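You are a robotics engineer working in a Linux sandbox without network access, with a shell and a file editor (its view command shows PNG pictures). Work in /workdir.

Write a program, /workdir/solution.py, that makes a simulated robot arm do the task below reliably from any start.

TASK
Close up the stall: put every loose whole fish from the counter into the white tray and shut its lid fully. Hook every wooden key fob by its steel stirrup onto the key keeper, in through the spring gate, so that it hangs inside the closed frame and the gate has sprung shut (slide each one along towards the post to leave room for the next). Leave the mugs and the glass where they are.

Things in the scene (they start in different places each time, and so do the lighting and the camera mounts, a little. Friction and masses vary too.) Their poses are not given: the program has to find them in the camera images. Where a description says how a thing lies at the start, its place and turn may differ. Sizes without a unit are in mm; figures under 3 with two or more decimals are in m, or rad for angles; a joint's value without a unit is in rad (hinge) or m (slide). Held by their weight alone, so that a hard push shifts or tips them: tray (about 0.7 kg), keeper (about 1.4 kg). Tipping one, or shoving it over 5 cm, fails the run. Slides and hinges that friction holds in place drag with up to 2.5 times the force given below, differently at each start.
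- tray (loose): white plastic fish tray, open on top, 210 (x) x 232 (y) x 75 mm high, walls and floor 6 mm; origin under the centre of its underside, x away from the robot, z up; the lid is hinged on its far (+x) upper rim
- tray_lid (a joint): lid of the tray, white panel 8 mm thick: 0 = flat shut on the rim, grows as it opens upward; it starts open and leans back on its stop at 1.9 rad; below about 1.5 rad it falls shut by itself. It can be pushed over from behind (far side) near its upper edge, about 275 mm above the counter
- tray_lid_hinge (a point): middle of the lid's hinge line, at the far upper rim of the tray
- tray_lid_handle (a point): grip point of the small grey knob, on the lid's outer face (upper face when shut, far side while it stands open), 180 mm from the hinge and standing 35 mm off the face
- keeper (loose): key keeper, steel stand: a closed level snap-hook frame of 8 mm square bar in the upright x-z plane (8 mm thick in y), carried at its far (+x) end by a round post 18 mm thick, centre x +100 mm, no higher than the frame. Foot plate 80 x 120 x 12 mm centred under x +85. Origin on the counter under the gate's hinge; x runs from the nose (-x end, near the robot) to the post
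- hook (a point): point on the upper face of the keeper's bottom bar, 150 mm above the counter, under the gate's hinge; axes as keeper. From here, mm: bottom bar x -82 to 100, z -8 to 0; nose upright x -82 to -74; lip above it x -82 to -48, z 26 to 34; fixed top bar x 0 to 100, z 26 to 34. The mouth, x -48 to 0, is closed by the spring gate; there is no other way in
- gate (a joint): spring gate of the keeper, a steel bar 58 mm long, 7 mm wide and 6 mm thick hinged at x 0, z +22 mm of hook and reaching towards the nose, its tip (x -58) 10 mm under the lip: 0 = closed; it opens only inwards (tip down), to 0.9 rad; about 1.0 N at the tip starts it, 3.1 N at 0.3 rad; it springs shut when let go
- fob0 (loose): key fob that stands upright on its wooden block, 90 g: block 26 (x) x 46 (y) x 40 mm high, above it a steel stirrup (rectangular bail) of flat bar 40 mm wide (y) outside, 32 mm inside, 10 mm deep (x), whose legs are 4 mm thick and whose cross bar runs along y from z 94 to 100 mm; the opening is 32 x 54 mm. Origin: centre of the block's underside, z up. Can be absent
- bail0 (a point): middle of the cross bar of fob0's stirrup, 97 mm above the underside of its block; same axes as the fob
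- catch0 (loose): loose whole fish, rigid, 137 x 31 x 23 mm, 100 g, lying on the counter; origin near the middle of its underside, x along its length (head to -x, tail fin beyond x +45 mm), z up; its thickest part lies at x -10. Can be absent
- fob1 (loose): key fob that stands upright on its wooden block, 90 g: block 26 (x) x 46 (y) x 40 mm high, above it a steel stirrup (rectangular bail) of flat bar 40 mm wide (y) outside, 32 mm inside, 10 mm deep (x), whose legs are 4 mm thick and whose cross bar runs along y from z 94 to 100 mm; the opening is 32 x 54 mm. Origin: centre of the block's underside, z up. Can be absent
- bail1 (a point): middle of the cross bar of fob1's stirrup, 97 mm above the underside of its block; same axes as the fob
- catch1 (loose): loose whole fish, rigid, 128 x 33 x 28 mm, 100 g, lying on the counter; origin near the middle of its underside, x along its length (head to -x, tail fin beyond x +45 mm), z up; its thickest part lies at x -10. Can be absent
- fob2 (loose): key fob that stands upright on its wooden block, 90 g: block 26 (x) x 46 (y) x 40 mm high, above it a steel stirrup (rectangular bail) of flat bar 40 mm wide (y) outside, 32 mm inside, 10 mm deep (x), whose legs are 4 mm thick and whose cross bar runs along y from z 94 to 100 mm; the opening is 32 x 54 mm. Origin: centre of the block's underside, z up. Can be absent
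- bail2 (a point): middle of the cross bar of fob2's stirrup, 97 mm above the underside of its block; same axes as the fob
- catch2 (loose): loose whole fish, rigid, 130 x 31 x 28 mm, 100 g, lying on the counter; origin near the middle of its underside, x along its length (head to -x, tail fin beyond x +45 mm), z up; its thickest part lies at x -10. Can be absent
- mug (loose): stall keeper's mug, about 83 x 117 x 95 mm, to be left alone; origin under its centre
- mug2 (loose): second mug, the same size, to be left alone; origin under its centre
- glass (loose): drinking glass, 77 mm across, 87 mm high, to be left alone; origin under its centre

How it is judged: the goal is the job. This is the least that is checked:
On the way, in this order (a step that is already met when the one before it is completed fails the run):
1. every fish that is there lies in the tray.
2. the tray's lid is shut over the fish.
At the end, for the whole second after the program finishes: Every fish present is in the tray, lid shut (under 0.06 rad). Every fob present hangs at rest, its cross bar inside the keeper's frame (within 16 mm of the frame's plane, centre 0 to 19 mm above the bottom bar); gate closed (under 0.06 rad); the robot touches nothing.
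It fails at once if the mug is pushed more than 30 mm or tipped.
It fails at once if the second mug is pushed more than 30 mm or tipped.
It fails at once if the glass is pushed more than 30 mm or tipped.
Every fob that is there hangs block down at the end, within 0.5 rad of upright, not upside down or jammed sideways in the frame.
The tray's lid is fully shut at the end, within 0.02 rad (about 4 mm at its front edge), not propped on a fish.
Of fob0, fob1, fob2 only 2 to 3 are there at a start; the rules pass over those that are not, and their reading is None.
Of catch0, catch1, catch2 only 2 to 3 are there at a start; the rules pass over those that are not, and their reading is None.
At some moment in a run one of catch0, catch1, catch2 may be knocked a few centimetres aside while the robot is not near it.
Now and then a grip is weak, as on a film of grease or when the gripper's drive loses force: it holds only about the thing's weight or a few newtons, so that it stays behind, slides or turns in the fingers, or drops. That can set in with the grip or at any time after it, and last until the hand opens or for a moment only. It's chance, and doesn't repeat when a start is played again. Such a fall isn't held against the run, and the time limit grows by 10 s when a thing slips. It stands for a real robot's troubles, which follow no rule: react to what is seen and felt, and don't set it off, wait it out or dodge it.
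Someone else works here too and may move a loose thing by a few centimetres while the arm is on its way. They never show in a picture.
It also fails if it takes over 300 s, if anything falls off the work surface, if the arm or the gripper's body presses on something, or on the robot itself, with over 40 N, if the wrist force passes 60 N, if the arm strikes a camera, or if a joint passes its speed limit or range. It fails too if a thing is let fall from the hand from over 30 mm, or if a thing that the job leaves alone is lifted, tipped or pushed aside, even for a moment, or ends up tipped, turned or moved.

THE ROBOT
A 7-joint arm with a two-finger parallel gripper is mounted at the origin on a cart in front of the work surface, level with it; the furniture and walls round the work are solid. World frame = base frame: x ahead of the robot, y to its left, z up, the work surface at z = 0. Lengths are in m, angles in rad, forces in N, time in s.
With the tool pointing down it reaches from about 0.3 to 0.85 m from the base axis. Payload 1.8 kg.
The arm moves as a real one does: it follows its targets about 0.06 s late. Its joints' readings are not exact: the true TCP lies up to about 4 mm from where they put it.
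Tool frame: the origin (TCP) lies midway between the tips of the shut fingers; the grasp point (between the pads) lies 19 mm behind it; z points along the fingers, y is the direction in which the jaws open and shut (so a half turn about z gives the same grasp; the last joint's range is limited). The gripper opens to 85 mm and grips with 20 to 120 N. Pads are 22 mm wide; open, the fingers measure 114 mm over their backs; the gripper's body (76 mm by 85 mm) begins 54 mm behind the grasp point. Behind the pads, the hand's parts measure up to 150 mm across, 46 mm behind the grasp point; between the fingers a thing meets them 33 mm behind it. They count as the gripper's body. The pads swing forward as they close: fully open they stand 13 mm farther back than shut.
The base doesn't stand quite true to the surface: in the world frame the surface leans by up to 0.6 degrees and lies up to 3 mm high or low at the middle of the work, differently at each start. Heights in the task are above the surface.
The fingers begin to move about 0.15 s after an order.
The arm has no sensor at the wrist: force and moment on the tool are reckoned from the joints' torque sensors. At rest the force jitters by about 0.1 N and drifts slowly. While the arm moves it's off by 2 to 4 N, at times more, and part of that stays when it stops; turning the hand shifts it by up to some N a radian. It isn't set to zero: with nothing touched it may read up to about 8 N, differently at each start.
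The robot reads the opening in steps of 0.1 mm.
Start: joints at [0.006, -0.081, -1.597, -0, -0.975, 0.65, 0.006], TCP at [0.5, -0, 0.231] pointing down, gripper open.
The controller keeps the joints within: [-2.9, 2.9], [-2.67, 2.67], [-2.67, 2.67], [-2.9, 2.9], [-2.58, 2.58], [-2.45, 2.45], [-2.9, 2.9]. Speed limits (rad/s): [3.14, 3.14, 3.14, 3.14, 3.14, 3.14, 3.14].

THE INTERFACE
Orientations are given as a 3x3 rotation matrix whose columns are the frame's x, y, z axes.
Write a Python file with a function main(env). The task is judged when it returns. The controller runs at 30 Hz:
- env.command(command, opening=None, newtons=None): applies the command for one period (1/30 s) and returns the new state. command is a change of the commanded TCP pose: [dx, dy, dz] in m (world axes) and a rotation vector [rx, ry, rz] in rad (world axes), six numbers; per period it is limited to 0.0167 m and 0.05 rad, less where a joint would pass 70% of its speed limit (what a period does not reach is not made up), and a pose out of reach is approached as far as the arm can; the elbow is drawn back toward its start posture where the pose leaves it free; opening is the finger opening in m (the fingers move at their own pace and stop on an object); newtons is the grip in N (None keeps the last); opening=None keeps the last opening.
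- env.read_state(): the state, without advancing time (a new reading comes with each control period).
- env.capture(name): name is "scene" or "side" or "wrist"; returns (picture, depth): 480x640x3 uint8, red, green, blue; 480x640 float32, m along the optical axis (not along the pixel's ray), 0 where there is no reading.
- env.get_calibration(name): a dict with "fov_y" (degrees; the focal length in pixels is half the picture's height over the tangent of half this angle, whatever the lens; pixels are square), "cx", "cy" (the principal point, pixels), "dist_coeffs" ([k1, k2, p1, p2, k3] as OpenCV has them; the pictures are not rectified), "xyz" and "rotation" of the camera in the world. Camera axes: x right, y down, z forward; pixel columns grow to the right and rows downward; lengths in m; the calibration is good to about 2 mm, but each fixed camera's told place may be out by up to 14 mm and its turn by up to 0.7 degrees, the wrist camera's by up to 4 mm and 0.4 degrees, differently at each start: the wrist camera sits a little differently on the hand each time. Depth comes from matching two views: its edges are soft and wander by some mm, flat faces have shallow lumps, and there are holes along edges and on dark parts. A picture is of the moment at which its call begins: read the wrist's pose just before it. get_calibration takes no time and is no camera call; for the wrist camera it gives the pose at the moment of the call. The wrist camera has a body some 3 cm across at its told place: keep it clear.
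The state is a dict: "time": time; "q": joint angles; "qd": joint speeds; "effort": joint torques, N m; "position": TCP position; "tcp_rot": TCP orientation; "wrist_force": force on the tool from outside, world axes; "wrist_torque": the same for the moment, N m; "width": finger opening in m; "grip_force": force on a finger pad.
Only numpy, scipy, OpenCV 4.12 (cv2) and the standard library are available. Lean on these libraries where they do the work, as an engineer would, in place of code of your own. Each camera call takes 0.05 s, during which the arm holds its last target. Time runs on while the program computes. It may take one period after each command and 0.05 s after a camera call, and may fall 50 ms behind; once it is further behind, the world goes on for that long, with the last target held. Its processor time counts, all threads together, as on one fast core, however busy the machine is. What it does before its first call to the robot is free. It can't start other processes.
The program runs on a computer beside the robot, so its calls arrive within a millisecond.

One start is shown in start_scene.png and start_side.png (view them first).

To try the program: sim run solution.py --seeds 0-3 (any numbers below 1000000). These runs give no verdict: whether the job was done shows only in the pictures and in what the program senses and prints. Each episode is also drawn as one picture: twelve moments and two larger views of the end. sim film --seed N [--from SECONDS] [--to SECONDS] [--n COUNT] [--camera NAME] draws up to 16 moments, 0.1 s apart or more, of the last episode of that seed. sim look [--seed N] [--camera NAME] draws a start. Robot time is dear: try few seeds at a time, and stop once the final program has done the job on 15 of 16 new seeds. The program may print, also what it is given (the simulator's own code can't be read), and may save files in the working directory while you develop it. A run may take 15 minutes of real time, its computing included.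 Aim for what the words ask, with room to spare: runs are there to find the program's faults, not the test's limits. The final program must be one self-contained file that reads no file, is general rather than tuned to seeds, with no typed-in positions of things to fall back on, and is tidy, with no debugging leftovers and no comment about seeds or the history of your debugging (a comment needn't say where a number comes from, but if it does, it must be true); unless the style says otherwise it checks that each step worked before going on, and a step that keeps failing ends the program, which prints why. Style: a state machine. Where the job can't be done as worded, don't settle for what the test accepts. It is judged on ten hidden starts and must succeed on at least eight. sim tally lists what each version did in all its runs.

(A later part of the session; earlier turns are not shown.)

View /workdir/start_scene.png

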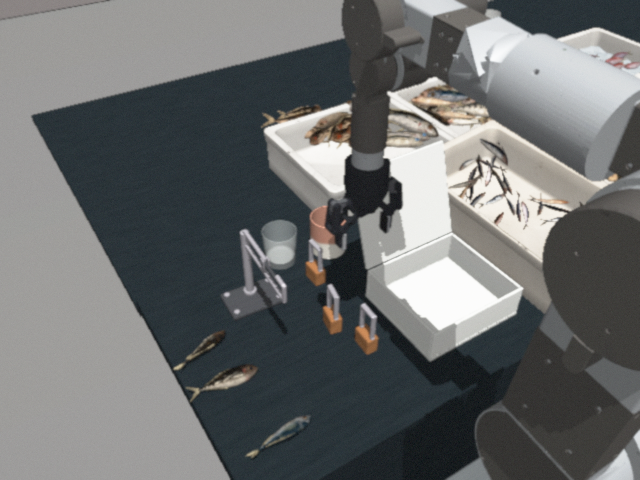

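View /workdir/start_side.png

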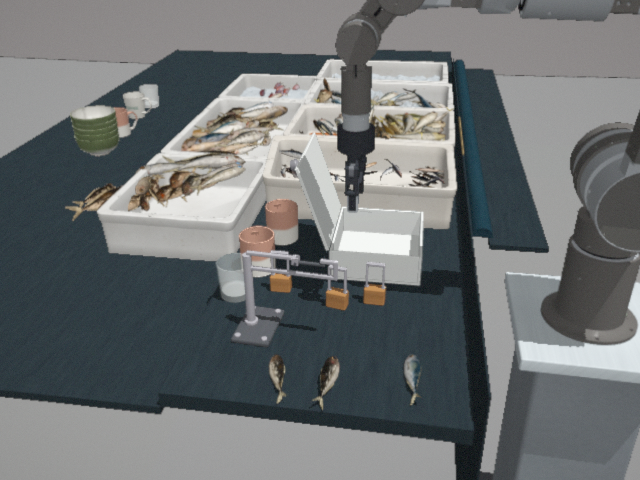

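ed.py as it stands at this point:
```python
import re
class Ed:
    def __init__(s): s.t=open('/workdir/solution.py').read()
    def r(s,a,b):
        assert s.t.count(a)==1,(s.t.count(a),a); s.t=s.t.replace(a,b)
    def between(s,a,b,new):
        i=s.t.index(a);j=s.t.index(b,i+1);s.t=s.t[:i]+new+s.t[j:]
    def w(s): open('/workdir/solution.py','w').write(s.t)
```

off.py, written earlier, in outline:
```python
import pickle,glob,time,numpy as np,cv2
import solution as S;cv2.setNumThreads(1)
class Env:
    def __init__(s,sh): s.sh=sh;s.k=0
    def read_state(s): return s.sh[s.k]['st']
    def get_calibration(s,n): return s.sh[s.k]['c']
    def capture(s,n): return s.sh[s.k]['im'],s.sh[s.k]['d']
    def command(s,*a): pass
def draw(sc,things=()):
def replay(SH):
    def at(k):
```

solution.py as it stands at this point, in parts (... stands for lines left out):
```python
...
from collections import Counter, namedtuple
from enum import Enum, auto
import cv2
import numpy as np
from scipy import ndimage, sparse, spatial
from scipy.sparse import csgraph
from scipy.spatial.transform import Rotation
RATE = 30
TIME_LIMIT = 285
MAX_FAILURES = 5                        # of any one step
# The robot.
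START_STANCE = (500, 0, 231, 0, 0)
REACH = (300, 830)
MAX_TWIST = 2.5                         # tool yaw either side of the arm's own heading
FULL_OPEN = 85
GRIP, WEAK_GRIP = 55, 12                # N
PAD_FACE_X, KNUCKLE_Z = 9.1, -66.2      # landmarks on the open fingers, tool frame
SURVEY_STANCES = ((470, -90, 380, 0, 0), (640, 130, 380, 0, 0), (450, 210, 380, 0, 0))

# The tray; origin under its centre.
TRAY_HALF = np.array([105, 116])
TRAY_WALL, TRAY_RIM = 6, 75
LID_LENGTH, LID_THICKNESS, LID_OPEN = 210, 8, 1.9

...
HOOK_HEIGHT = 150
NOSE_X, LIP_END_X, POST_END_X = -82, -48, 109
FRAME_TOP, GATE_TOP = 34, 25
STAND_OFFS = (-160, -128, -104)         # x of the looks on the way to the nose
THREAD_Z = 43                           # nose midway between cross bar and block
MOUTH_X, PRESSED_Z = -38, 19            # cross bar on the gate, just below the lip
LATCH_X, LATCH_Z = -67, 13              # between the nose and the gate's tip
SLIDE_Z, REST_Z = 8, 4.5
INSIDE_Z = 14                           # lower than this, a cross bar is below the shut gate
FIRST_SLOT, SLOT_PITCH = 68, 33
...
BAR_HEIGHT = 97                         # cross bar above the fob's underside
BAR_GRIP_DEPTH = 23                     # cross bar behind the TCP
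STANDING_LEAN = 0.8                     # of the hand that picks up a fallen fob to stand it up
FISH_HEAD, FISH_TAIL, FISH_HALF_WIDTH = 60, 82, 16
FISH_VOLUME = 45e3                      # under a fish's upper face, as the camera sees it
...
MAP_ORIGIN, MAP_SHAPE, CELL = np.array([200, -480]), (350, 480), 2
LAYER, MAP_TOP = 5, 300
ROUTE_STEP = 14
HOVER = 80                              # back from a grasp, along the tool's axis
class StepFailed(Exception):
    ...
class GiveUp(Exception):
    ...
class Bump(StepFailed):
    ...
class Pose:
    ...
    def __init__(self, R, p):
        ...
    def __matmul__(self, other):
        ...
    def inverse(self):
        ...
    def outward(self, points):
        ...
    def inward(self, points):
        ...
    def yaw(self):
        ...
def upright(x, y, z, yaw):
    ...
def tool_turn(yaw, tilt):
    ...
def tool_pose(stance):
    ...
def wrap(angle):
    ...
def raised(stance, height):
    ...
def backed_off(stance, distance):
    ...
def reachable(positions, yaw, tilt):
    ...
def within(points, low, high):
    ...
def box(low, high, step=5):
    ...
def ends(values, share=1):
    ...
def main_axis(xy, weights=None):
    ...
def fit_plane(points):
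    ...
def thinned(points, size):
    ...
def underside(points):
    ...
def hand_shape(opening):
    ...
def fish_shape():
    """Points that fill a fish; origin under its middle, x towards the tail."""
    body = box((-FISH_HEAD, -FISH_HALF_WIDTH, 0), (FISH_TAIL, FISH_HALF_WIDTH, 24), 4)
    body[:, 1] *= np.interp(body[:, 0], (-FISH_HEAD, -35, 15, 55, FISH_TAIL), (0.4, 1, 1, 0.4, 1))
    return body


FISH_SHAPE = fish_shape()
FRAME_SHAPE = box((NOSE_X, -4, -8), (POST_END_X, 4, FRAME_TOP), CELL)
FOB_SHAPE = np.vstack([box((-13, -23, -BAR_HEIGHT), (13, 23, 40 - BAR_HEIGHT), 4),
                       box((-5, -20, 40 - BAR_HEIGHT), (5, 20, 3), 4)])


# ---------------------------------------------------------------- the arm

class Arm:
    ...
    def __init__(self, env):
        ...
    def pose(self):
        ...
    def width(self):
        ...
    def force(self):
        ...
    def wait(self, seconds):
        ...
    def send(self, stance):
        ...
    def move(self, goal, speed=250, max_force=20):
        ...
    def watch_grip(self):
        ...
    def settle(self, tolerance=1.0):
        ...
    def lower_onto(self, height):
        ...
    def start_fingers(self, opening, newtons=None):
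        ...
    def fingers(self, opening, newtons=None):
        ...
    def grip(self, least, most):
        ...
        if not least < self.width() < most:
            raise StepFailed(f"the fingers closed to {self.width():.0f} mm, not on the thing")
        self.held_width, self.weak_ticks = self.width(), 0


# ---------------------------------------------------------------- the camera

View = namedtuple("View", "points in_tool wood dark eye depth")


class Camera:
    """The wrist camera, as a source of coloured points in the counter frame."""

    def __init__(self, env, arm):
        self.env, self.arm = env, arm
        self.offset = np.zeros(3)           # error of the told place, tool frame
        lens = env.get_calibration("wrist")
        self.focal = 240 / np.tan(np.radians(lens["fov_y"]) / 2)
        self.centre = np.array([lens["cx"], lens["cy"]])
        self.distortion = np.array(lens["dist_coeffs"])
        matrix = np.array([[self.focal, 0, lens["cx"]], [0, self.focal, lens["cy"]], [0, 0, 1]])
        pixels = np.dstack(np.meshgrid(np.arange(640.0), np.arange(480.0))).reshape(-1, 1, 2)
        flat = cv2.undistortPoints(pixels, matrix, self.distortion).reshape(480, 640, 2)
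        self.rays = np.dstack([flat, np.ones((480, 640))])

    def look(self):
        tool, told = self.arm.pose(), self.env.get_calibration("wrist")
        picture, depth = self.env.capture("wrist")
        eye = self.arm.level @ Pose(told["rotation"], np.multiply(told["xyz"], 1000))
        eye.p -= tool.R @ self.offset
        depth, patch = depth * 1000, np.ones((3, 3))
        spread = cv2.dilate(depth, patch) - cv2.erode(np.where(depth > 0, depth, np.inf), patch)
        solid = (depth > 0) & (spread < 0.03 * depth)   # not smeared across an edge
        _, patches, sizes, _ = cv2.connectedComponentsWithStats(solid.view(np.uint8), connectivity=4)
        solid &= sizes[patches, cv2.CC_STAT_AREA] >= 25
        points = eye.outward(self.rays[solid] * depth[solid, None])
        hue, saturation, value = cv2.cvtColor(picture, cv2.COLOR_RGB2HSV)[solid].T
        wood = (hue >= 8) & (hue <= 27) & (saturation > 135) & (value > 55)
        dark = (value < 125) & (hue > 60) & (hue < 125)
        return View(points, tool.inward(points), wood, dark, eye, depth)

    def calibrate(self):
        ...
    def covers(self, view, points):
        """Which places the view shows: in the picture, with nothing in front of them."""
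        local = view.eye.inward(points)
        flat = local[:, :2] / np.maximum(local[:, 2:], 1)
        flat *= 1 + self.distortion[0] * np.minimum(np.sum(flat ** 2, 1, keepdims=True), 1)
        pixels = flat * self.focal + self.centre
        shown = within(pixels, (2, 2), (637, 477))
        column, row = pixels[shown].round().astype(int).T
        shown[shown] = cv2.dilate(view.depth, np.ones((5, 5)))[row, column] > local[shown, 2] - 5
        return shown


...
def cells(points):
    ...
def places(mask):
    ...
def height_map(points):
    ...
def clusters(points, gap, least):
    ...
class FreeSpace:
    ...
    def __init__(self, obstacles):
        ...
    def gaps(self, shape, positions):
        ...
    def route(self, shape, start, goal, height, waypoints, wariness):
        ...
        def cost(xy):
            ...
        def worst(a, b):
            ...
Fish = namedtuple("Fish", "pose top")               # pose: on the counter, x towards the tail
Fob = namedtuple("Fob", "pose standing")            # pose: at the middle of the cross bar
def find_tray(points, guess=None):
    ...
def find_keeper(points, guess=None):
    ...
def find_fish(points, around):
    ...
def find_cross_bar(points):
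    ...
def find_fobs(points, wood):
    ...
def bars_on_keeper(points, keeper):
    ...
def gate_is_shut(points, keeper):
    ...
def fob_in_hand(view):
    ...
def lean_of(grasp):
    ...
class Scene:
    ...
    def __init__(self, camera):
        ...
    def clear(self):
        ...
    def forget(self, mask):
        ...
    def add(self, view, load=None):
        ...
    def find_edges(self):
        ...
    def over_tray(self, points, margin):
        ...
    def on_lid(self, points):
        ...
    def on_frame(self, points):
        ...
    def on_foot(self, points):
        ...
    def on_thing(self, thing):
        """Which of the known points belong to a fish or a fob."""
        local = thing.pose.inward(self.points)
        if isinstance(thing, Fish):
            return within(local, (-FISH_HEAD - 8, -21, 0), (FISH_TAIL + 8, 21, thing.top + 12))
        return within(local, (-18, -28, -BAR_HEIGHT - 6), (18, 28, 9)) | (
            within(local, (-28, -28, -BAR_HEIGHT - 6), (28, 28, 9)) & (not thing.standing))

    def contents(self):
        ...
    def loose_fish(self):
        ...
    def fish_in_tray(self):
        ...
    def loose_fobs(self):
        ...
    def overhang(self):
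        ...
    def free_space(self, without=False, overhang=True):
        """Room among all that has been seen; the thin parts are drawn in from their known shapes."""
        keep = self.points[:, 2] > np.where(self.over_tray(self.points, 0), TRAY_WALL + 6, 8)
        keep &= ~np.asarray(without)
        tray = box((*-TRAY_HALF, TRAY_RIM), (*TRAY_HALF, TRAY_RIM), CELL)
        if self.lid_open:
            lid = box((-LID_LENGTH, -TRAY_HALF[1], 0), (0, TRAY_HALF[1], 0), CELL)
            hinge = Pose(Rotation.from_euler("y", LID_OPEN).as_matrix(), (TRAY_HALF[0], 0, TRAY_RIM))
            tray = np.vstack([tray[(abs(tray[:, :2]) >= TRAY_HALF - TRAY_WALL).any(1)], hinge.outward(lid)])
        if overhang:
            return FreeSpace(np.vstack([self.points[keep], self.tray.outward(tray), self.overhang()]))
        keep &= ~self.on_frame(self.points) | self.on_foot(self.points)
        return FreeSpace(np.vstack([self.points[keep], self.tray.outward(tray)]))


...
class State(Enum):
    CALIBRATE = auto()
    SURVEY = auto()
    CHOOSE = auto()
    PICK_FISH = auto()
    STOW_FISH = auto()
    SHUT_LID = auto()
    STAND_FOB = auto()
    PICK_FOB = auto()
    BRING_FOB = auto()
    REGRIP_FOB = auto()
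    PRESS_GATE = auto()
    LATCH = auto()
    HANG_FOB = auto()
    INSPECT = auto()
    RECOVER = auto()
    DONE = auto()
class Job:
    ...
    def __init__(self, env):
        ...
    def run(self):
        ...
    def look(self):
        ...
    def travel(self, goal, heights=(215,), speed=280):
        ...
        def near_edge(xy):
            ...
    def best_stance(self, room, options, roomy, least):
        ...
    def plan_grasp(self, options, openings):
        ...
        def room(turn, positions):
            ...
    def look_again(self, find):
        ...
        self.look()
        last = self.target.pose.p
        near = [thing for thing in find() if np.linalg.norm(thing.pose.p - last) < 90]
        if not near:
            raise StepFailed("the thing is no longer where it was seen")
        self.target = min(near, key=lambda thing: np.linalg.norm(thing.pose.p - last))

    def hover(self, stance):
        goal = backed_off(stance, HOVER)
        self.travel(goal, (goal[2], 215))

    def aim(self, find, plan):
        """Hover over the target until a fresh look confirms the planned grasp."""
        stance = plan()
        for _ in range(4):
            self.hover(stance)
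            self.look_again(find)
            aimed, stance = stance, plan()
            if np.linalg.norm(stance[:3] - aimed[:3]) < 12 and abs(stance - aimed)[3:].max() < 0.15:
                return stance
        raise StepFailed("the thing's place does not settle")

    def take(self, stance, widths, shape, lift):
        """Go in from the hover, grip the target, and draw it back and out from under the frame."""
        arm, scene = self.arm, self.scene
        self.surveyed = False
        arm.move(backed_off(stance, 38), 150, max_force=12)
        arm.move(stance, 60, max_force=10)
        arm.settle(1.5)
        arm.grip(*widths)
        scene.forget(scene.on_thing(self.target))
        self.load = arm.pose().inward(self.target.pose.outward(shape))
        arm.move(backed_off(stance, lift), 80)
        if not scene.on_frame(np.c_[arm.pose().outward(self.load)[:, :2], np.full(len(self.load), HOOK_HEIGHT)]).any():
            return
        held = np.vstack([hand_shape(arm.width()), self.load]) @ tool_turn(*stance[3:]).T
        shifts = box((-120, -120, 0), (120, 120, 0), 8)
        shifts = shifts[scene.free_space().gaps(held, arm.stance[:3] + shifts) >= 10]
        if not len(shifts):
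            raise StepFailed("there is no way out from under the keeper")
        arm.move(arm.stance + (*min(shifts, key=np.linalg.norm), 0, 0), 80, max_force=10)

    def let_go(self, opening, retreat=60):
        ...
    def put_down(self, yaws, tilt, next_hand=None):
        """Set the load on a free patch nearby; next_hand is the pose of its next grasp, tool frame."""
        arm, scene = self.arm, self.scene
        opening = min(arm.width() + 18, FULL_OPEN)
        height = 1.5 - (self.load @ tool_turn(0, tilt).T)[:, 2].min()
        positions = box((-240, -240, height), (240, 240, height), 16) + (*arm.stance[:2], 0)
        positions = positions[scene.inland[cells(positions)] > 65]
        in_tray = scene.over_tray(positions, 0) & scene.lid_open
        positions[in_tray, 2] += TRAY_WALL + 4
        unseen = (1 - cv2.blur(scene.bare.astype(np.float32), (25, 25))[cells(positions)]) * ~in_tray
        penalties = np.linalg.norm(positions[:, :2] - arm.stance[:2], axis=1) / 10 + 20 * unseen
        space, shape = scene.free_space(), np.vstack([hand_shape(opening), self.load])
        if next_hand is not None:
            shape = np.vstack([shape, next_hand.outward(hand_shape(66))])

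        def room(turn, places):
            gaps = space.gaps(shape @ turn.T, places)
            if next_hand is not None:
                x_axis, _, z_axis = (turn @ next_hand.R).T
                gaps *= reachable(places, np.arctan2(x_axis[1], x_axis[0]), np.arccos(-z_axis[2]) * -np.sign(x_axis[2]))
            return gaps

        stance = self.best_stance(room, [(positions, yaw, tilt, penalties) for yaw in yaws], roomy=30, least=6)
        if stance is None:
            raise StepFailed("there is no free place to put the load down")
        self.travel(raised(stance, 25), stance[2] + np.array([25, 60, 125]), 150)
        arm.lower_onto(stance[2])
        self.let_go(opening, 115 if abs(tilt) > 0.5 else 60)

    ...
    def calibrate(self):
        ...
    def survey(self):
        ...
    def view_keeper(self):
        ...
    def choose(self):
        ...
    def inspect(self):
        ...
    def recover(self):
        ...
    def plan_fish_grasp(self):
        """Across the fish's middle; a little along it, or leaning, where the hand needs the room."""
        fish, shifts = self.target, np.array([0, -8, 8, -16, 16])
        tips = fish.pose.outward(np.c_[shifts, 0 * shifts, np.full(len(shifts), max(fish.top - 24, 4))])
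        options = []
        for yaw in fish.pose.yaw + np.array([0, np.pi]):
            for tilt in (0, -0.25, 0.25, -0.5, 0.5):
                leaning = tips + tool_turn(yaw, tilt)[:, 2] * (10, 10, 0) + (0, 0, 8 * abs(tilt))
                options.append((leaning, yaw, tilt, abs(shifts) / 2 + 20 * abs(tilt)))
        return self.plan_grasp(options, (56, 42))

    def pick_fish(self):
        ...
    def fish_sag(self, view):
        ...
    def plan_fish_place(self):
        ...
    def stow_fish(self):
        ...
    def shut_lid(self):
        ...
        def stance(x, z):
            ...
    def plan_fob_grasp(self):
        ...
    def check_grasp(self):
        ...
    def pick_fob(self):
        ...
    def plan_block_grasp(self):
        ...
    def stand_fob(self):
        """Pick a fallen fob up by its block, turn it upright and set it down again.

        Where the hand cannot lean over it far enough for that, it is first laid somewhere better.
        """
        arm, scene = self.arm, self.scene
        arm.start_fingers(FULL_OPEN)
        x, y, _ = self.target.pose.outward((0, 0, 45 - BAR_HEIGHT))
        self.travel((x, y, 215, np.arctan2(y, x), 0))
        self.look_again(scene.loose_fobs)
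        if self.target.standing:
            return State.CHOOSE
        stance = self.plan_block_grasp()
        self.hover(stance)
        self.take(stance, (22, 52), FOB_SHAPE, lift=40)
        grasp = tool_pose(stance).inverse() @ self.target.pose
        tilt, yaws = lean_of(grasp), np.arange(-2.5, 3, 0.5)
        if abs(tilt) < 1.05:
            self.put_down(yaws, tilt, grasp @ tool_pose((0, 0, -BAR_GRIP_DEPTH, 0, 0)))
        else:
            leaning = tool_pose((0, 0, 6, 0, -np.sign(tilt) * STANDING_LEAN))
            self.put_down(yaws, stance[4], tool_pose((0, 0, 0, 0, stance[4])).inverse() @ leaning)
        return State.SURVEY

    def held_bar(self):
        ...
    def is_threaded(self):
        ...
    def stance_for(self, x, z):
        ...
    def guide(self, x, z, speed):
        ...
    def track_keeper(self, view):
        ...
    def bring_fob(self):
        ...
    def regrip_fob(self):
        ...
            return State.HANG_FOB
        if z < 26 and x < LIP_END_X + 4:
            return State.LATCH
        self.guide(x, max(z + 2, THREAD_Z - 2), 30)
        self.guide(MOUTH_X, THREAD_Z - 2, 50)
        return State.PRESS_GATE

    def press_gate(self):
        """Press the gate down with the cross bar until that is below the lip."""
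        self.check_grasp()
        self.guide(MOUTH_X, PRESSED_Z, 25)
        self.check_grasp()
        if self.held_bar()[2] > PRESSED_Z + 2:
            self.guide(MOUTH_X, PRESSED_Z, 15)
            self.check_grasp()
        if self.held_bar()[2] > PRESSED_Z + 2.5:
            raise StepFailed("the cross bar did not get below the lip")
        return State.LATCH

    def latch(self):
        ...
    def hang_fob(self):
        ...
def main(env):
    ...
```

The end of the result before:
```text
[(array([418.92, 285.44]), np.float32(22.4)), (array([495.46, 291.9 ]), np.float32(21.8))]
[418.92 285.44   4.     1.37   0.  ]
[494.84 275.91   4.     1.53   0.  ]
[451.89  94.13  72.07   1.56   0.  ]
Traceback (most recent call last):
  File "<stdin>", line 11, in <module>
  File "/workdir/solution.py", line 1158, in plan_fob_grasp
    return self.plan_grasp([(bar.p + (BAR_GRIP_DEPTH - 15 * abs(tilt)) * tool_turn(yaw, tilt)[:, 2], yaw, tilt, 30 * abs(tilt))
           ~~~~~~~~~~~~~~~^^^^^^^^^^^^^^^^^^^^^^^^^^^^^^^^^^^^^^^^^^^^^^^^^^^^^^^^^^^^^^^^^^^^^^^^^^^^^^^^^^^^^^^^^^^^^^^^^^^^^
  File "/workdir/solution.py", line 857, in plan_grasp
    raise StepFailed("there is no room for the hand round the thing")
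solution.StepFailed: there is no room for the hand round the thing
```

```bash
cd /workdir; python3 - <<'E'
from ed import *
e=Ed()
e.r("(-FISH_HEAD - 8, -21, 0), (FISH_TAIL + 8, 21,","(-FISH_HEAD - 8, -23, 0), (FISH_TAIL + 8, 23,")
e.r("abs(shifts) / 2 + 20 * abs(tilt)","0.8 * abs(shifts) + 24 * abs(tilt)")
e.w()
E
wc -l solution.py; grep -c "def " solution.py; python3 - <<'E'
from off import *
for tag,rng in ((36738,(14,17)),(33440,(14,17)),(35410,(18,21)),(36740,(14,17))):
    A=load(tag);j,at=replay(A);o=[]
    for k in range(3,rng[1]):
        if k==rng[0]:j.scene.clear()
        v=at(k)
        if A[k]['st']['grip_force']<5: j.scene.add(v)
        if k==5:
            at(6);j.scene.find_edges();fs=j.scene.loose_fish();print([(f.pose.p[:2],round(f.top,1)) for f in fs]);t=time.time()
            for j.target in fs: print(j.plan_fish_grasp())
            print(time.time()-t)
        if k>5:o.append(round(j.scene.fish_in_tray(),2))
    j.scene.find_edges();print(tag,np.array(o),len(j.scene.loose_fish()))
    v=at(rng[1]+1);lid=j.scene.tray.inward(v.points);lid=lid[S.within(lid,(-85,-95,75),(85,95,135))];print('lid',S.fit_plane(lid[::10])*(1e3,1e3,1))
    j.scene.clear();j.scene.lid_open=False
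    for k in range(rng[1]+2,rng[1]+6): j.scene.add(at(k))
    for j.target in j.scene.loose_fobs(): print('fob',j.target.pose.p,j.plan_fob_grasp())
E
```

```text
1317 solution.py
117
[(array([418.92, 285.44]), np.float32(22.4)), (array([495.46, 291.9 ]), np.float32(21.8))]
[418.92 285.44   4.     1.37   0.  ]
[495.46 291.9    4.     1.53   0.  ]
1.105351209640503
36738 [0.   0.   0.   1.14 1.14 1.14 1.14 2.16 1.98 2.38 2.44] 0
lid [-3.89 -2.36 83.4 ]
fob [458.48  94.73  96.19] [458.48  94.73  73.19   1.5    0.  ]
fob [615.3   62.93  96.06] [615.3   62.93  73.06   1.34   0.  ]
[(array([424.33, 283.01]), np.float32(24.4)), (array([613.27, 291.46]), np.float32(22.4))]
[424.04 285.47   6.     1.69  -0.25]
[613.27 291.46   4.    -1.37   0.  ]
0.8340213298797607
33440 [0.   0.   0.   1.11 1.11 1.11 1.11 2.14 2.02 2.27 2.28] 0
lid [-3.64 -2.78 83.52]
fob [479.92  93.91  95.75] [479.92  93.91  72.75   1.45   0.  ]
fob [594.57  49.11  95.86] [594.57  49.11  72.86  -1.56   0.  ]
[(array([400.96, 283.07]), np.float32(22.1)), (array([513.46, 281.26]), np.float32(22.1)), (array([594.85, 279.68]), np.float32(22.8))]
Traceback (most recent call last):
  File "<stdin>", line 10, in <module>
  File "/workdir/solution.py", line 1062, in plan_fish_grasp
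    return self.plan_grasp(options, (56, 42))
           ~~~~~~~~~~~~~~~^^^^^^^^^^^^^^^^^^^
  File "/workdir/solution.py", line 857, in plan_grasp
    raise StepFailed("there is no room for the hand round the thing")
solution.StepFailed: there is no room for the hand round the thing
```

```bash
cd /workdir; python3 - <<'E'
from off import *
V=[]
for tag in (33440,35410):
    A=load(tag);j,at=replay(A);sc=j.scene
    for k in range(3,6): sc.add(at(k))
    at(6);sc.find_edges();fs=sc.loose_fish()
    for f in fs:
        own=sc.on_thing(f);L=f.pose.inward(sc.points);m=~own&S.within(L,(-60,-60,8),(60,60,300));print(f.pose.p,f.pose.yaw,m.sum(),L[m][:6].ravel())
        sp=sc.free_space(own);print([sp.gaps(S.hand_shape(56)@S.tool_turn(f.pose.yaw+a,0).T,f.pose.p+(0,0,4)) for a in (0,np.pi)])
    V.append(draw(sc,[f.pose for f in fs]))
cv2.imwrite('a.png',np.hstack(V))
E
```

View /workdir/a.png

```text
[424.33 283.01   0.  ] 1.6870982747241396 34 [  9.23 -24.82   8.03   8.39 -28.8    8.17   6.51 -44.38   8.01   9.07 -24.03   9.15   8.55 -26.63   9.13   6.23 -43.71   9.43]
[array([2.]), array([2.])]
[613.27 291.46   0.  ] 1.7746413396756253 145 [-58.24  59.41   8.17 -56.75  58.06   8.67 -54.76  57.63   8.93 -52.4   53.94   8.54 -51.15  48.45   8.81 -51.1   45.3    8.7 ]
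[array([39.]), array([24.])]
[400.96 283.07   0.  ] 1.3946732872006735 50 [  8.41  23.58   8.69   9.61  23.65   8.93  10.98  24.26   8.36  14.92  23.71   8.08  19.83 -58.77   9.54  15.45 -25.34   9.32]
[array([0.]), array([0.])]
[513.46 281.26   0.  ] 1.6579261183466283 29 [15.46 50.01  9.54 16.09 53.9   9.63 15.57 54.28 11.68 15.38 51.97 11.   15.67 55.43 12.03 14.77 50.18 12.09]
[array([8.]), array([8.])]
[594.85 279.68   0.  ] 1.5923130215001975 24 [-43.53  56.91   8.75 -43.85  41.05   8.35 -44.08  40.01   8.43 -42.9   57.96   8.04 -20.14  48.68   8.76 -43.99  55.87   9.18]
[array([10.]), array([10.])]
```

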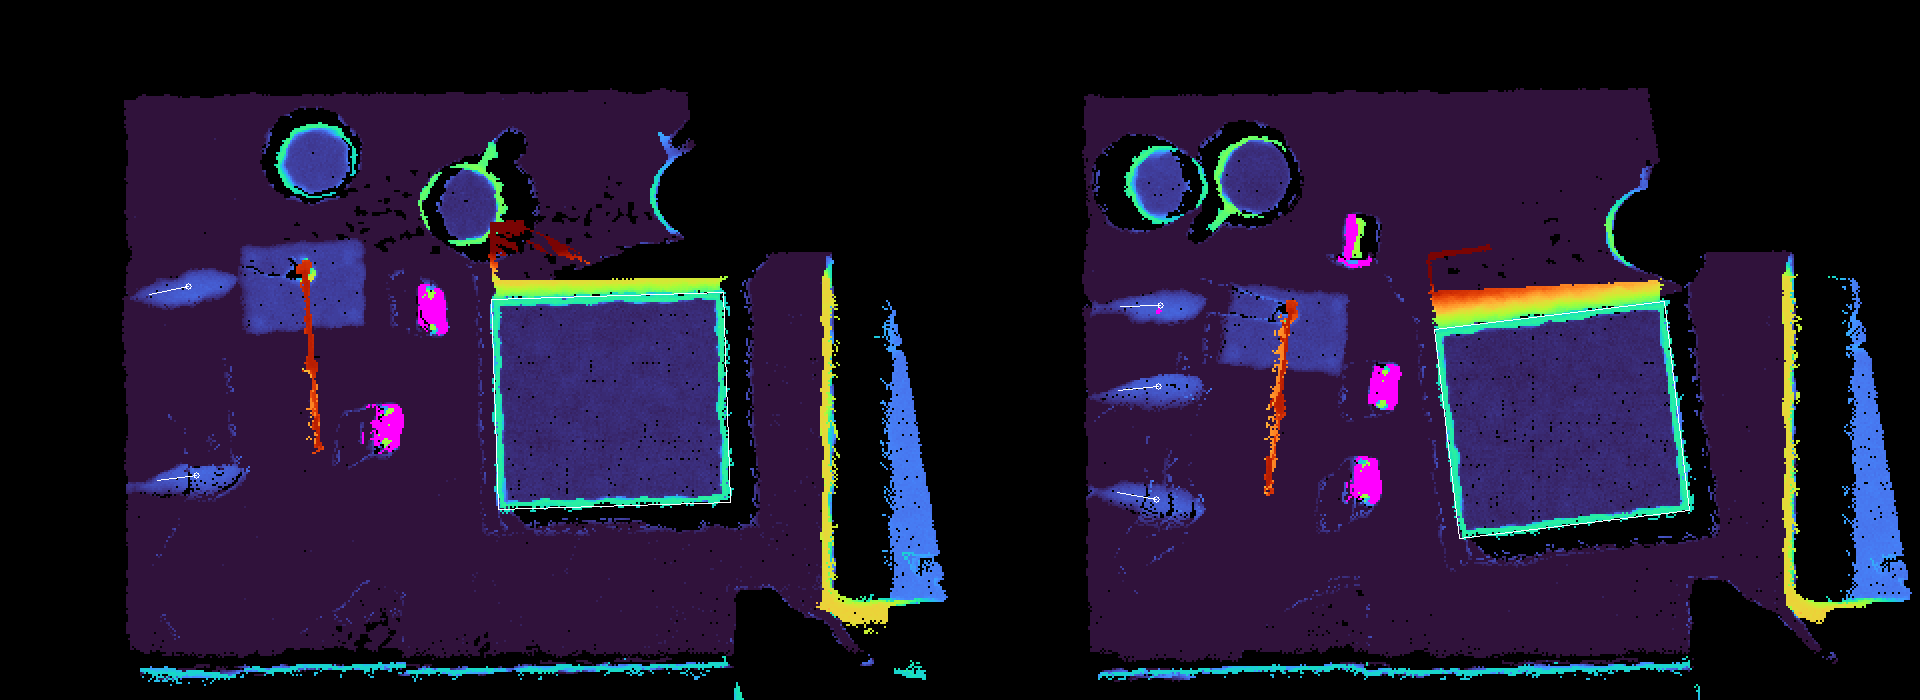

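```bash
cd /workdir; python3 - <<'E'
from ed import *
e=Ed()
e.between("        depth, patch = depth * 1000","        _, patches",'''        depth = depth * 1000
        filled = np.where(depth > 0, depth, np.inf)
        spread = cv2.dilate(depth, np.ones((3, 3))) - cv2.erode(filled, np.ones((3, 3)))
        # Leave out what is smeared across an edge, and the skirt that trails behind one.
        solid = (depth > 0) & (spread < 0.03 * depth) & (cv2.erode(filled, np.ones((13, 13))) > 0.86 * depth)
        solid &= depth * self.ray_lengths < SIGHT
''')
e.r("        self.rays = np.dstack([flat, np.ones((480, 640))])\n","        self.rays = np.dstack([flat, np.ones((480, 640))])\n        self.ray_lengths = np.linalg.norm(self.rays, axis=2)\n")
e.r("wood, dark, eye, depth)","wood, dark, eye, depth, solid)")
e.r('wood dark eye depth"','wood dark eye depth solid"')
e.r('''        """Which places the view shows: in the picture, with nothing in front of them."""''','''        """Which of the points the view shows anew, or shows to be gone."""''')
e.r("shown = within(pixels, (2, 2), (637, 477))","shown = within(pixels, (2, 2), (637, 477)) & (np.linalg.norm(local, axis=1) < SIGHT)")
e.r("        shown[shown] = cv2.dilate(view.depth, np.ones((5, 5)))[row, column] > local[shown, 2] - 5\n",
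'''        beyond = cv2.dilate(view.depth, np.ones((5, 5)))[row, column] - local[shown, 2]
        shown[shown] = beyond > np.where(view.solid[row, column], -5, 15)
''')
e.r("SURVEY_STANCES =","SIGHT = 640                             # the camera's depth is not trusted beyond this\nSURVEY_STANCES =")
e.r("TRAY_WALL + 6, 8)","TRAY_WALL + 7, 10)")
e.r('''        if overhang:
            return FreeSpace(np.vstack([self.points[keep], self.tray.outward(tray), self.overhang()]))
        keep &= ~self.on_frame(self.points) | self.on_foot(self.points)
        return FreeSpace(np.vstack([self.points[keep], self.tray.outward(tray)]))
''','''        known = [self.tray.outward(tray), self.keeper.outward(FOOT_SHAPE)]
        if overhang:
            known.append(self.overhang())
        else:
            keep &= ~self.on_frame(self.points) | self.on_foot(self.points)
        return FreeSpace(np.vstack([self.points[keep], *known]))
''')
e.r("FRAME_SHAPE =","FOOT_SHAPE = box((45, -60, 12 - HOOK_HEIGHT), (125, 60, 12 - HOOK_HEIGHT), CELL)\nFRAME_SHAPE =")
e.r('''    def hover(self''','''    def look_from_above(self, find):
        x, y, _ = self.target.pose.p
        self.arm.start_fingers(FULL_OPEN)
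        self.travel((x, y, 215, np.arctan2(y, x), 0))
        self.look_again(find)

    def hover(self''')
e.r('''        stance = plan()
        for _ in range(4):''','''        try:
            stance = plan()
        except StepFailed:
            self.look_from_above(find)
            stance = plan()
        for _ in range(4):''')
e.between('''        arm, scene = self.arm, self.scene
        arm.start_fingers(FULL_OPEN)
        x, y, _ = self.target.pose.outward''','''        if self.target.standing:
            return State.CHOOSE''','''        self.look_from_above(self.scene.loose_fobs)
''')
e.w()
E
cat > t1.py <<'E'
from off import *
V=[]
for tag,rng in ((36738,(14,17)),(33440,(14,17)),(35410,(18,21)),(36740,(14,17))):
    A=load(tag);j,at=replay(A);o=[]
    off=A[5]['off'];at(0);j.camera.offset=np.zeros(3);j.camera.calibrate();print(j.camera.offset-off)
    for k in range(3,rng[1]):
        if k==rng[0]:j.scene.clear()
        v=at(k)
        if A[k]['st']['grip_force']<5: j.scene.add(v)
        if k==5:
            at(6);j.scene.find_edges();fs=j.scene.loose_fish();print([(f.pose.p[:2],round(f.top,1)) for f in fs],S.find_tray(j.scene.points).p-j.scene.tray.p,S.find_keeper(j.scene.points[~j.scene.on_lid(j.scene.points)]).p-j.scene.keeper.p);t=time.time()
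            V.append(draw(j.scene,[f.pose for f in fs+j.scene.loose_fobs()]))
            for j.target in fs: print(j.plan_fish_grasp())
            print(time.time()-t)
        if k>5:o.append(round(j.scene.fish_in_tray(),2))
    j.scene.find_edges();print(tag,np.array(o),len(j.scene.loose_fish()))
    j.scene.clear();j.scene.lid_open=False
    for k in range(rng[1]+2,rng[1]+6): j.scene.add(at(k))
    for j.target in j.scene.loose_fobs(): print('fob',j.target.pose.p,j.plan_fob_grasp())
    for k,s in enumerate(A):
        if s['state'] in('bring_fob','press_gate','latch') and k<35:
            v=at(k);g=S.fob_in_hand(v);print('  ',k,g.p,round(S.lean_of(g),3),S.gate_is_shut(v.points,j.scene.keeper),end='')
    v=at(len(A)-1);print(np.array(S.bars_on_keeper(v.points,j.scene.keeper)).ravel(),S.gate_is_shut(v.points,j.scene.keeper))
cv2.imwrite('a.png',np.vstack([np.hstack(V[:2]),np.hstack(V[2:])]))
E
OPENBLAS_NUM_THREADS=1 python3 t1.py
```

View /workdir/a.png

```text
[-0.03 -0.11 -0.  ]
[(array([418.73, 284.91]), np.float32(23.2)), (array([495.53, 291.13]), np.float32(21.8))] [0. 0. 0.] [-0.    0.1   0.01]
[418.73 284.91   4.     1.37   0.  ]
[495.13 283.14   4.     1.52   0.  ]
1.1115977764129639
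36738 [0.   0.   0.   1.14 1.14 1.14 1.14 2.16 1.98 2.16 2.27] 0
fob [458.42  94.8   96.12] [458.42  94.8   73.12   1.52   0.  ]
fob [615.26  62.89  96.05] [615.26  62.89  73.05   1.33   0.  ]
   25 [  1.35   0.   -17.45] 0.003 False   26 [  1.42   0.   -17.49] 0.003 True   27 [  1.42   0.   -17.51] -0.001 True   28 [  1.49   0.   -17.45] 0.003 True   29 [  1.43   0.   -17.46] -0.017 False   30 [  1.36   0.   -17.44] 0.006 True[33.75  2.8  67.96  3.02] True
[-0.06  0.19  0.17]
[(array([424.34, 283.73]), np.float32(24.2)), (array([613.26, 291.47]), np.float32(22.4))] [0. 0. 0.] [-0.02  0.2  -0.03]
[424.34 283.73   4.    -1.46   0.  ]
[613.26 291.47   4.    -1.37   0.  ]
1.0023982524871826
33440 [0.   0.   0.   1.11 1.11 1.11 1.11 2.15 2.02 2.3  2.32] 0
fob [479.92  93.91  95.75] [479.92  93.91  72.75   1.45   0.  ]
fob [594.57  49.11  95.85] [594.57  49.11  72.85  -1.56   0.  ]
   25 [  0.16   0.   -12.76] 0.02 False   26 [  0.43   0.   -12.77] 0.018 True   27 [  0.25   0.   -12.78] 0.022 True   28 [  0.32   0.   -12.72] 0.02 True   29 [  0.34   0.   -12.73] 0.012 False   30 [  0.33   0.   -12.76] 0.021 True[35.44  3.43 69.34  3.22] True
[ 0.04 -0.05  0.06]
[(array([400.22, 283.41]), np.float32(22.2)), (array([513.64, 281.48]), np.float32(23.1)), (array([594.89, 279.75]), np.float32(22.8))] [0. 0. 0.] [0.01 0.04 0.09]
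[400.22 283.41   4.     1.37   0.  ]
[513.64 281.48   4.    -1.48   0.  ]
[594.89 279.75   4.    -1.55   0.  ]
1.4627268314361572
35410 [0.   0.   0.   0.99 0.99 0.99 0.99 2.15 2.15 2.15 2.15 3.11 3.05 3.09 3.25] 0
fob [427.21  75.92  96.7 ] [427.21  75.92  73.7   -1.57   0.  ]
fob [518.63  56.9   96.69] [518.63  56.9   73.69   1.46   0.  ]
fob [663.52  82.89  95.64] [663.52  82.89  72.64   1.44   0.  ]
   29 [  1.3    0.   -17.97] -0.003 False   30 [  1.13   0.   -18.03] -0.002 True   31 [  1.02   0.   -18.01] -0.006 True   32 [  1.11   0.   -17.96] -0.002 True   33 [  1.08   0.   -17.99] -0.017 False   34 [  1.09   0.   -17.99] -0.005 True[ 2.74  3.18 33.33  3.37 67.06  3.33] True
[ 0.13  0.1  -0.07]
[(array([547.05, 239.05]), np.float32(22.8)), (array([607.03, 278.51]), np.float32(22.7))] [ 1.   -0.04  0.  ] [-0.   -0.02  0.  ]
[547.05 239.05   4.    -1.42   0.  ]
[607.03 278.51   4.     1.57   0.  ]
1.0842468738555908
36740 [0.   0.   0.   1.05 1.05 1.05 1.05 2.01 1.97 2.31 2.23] 0
fob [416.23  86.19  94.14] [416.23  86.19  71.14  -1.4    0.  ]
fob [544.99  92.9   94.34] [543.16  98.7   77.67  -1.27   0.35]
   28 [  0.16   0.   -16.46] -0.219 False   29 [  0.32   0.   -16.37] -0.225 True   30 [  0.34   0.   -16.44] -0.224 True   31 [  0.24   0.   -16.43] -0.224 True   32 [  0.13   0.   -16.4 ] -0.216 False   33 [  0.23   0.   -16.44] -0.225 True[32.22  3.21 66.73  3.  ] True
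```

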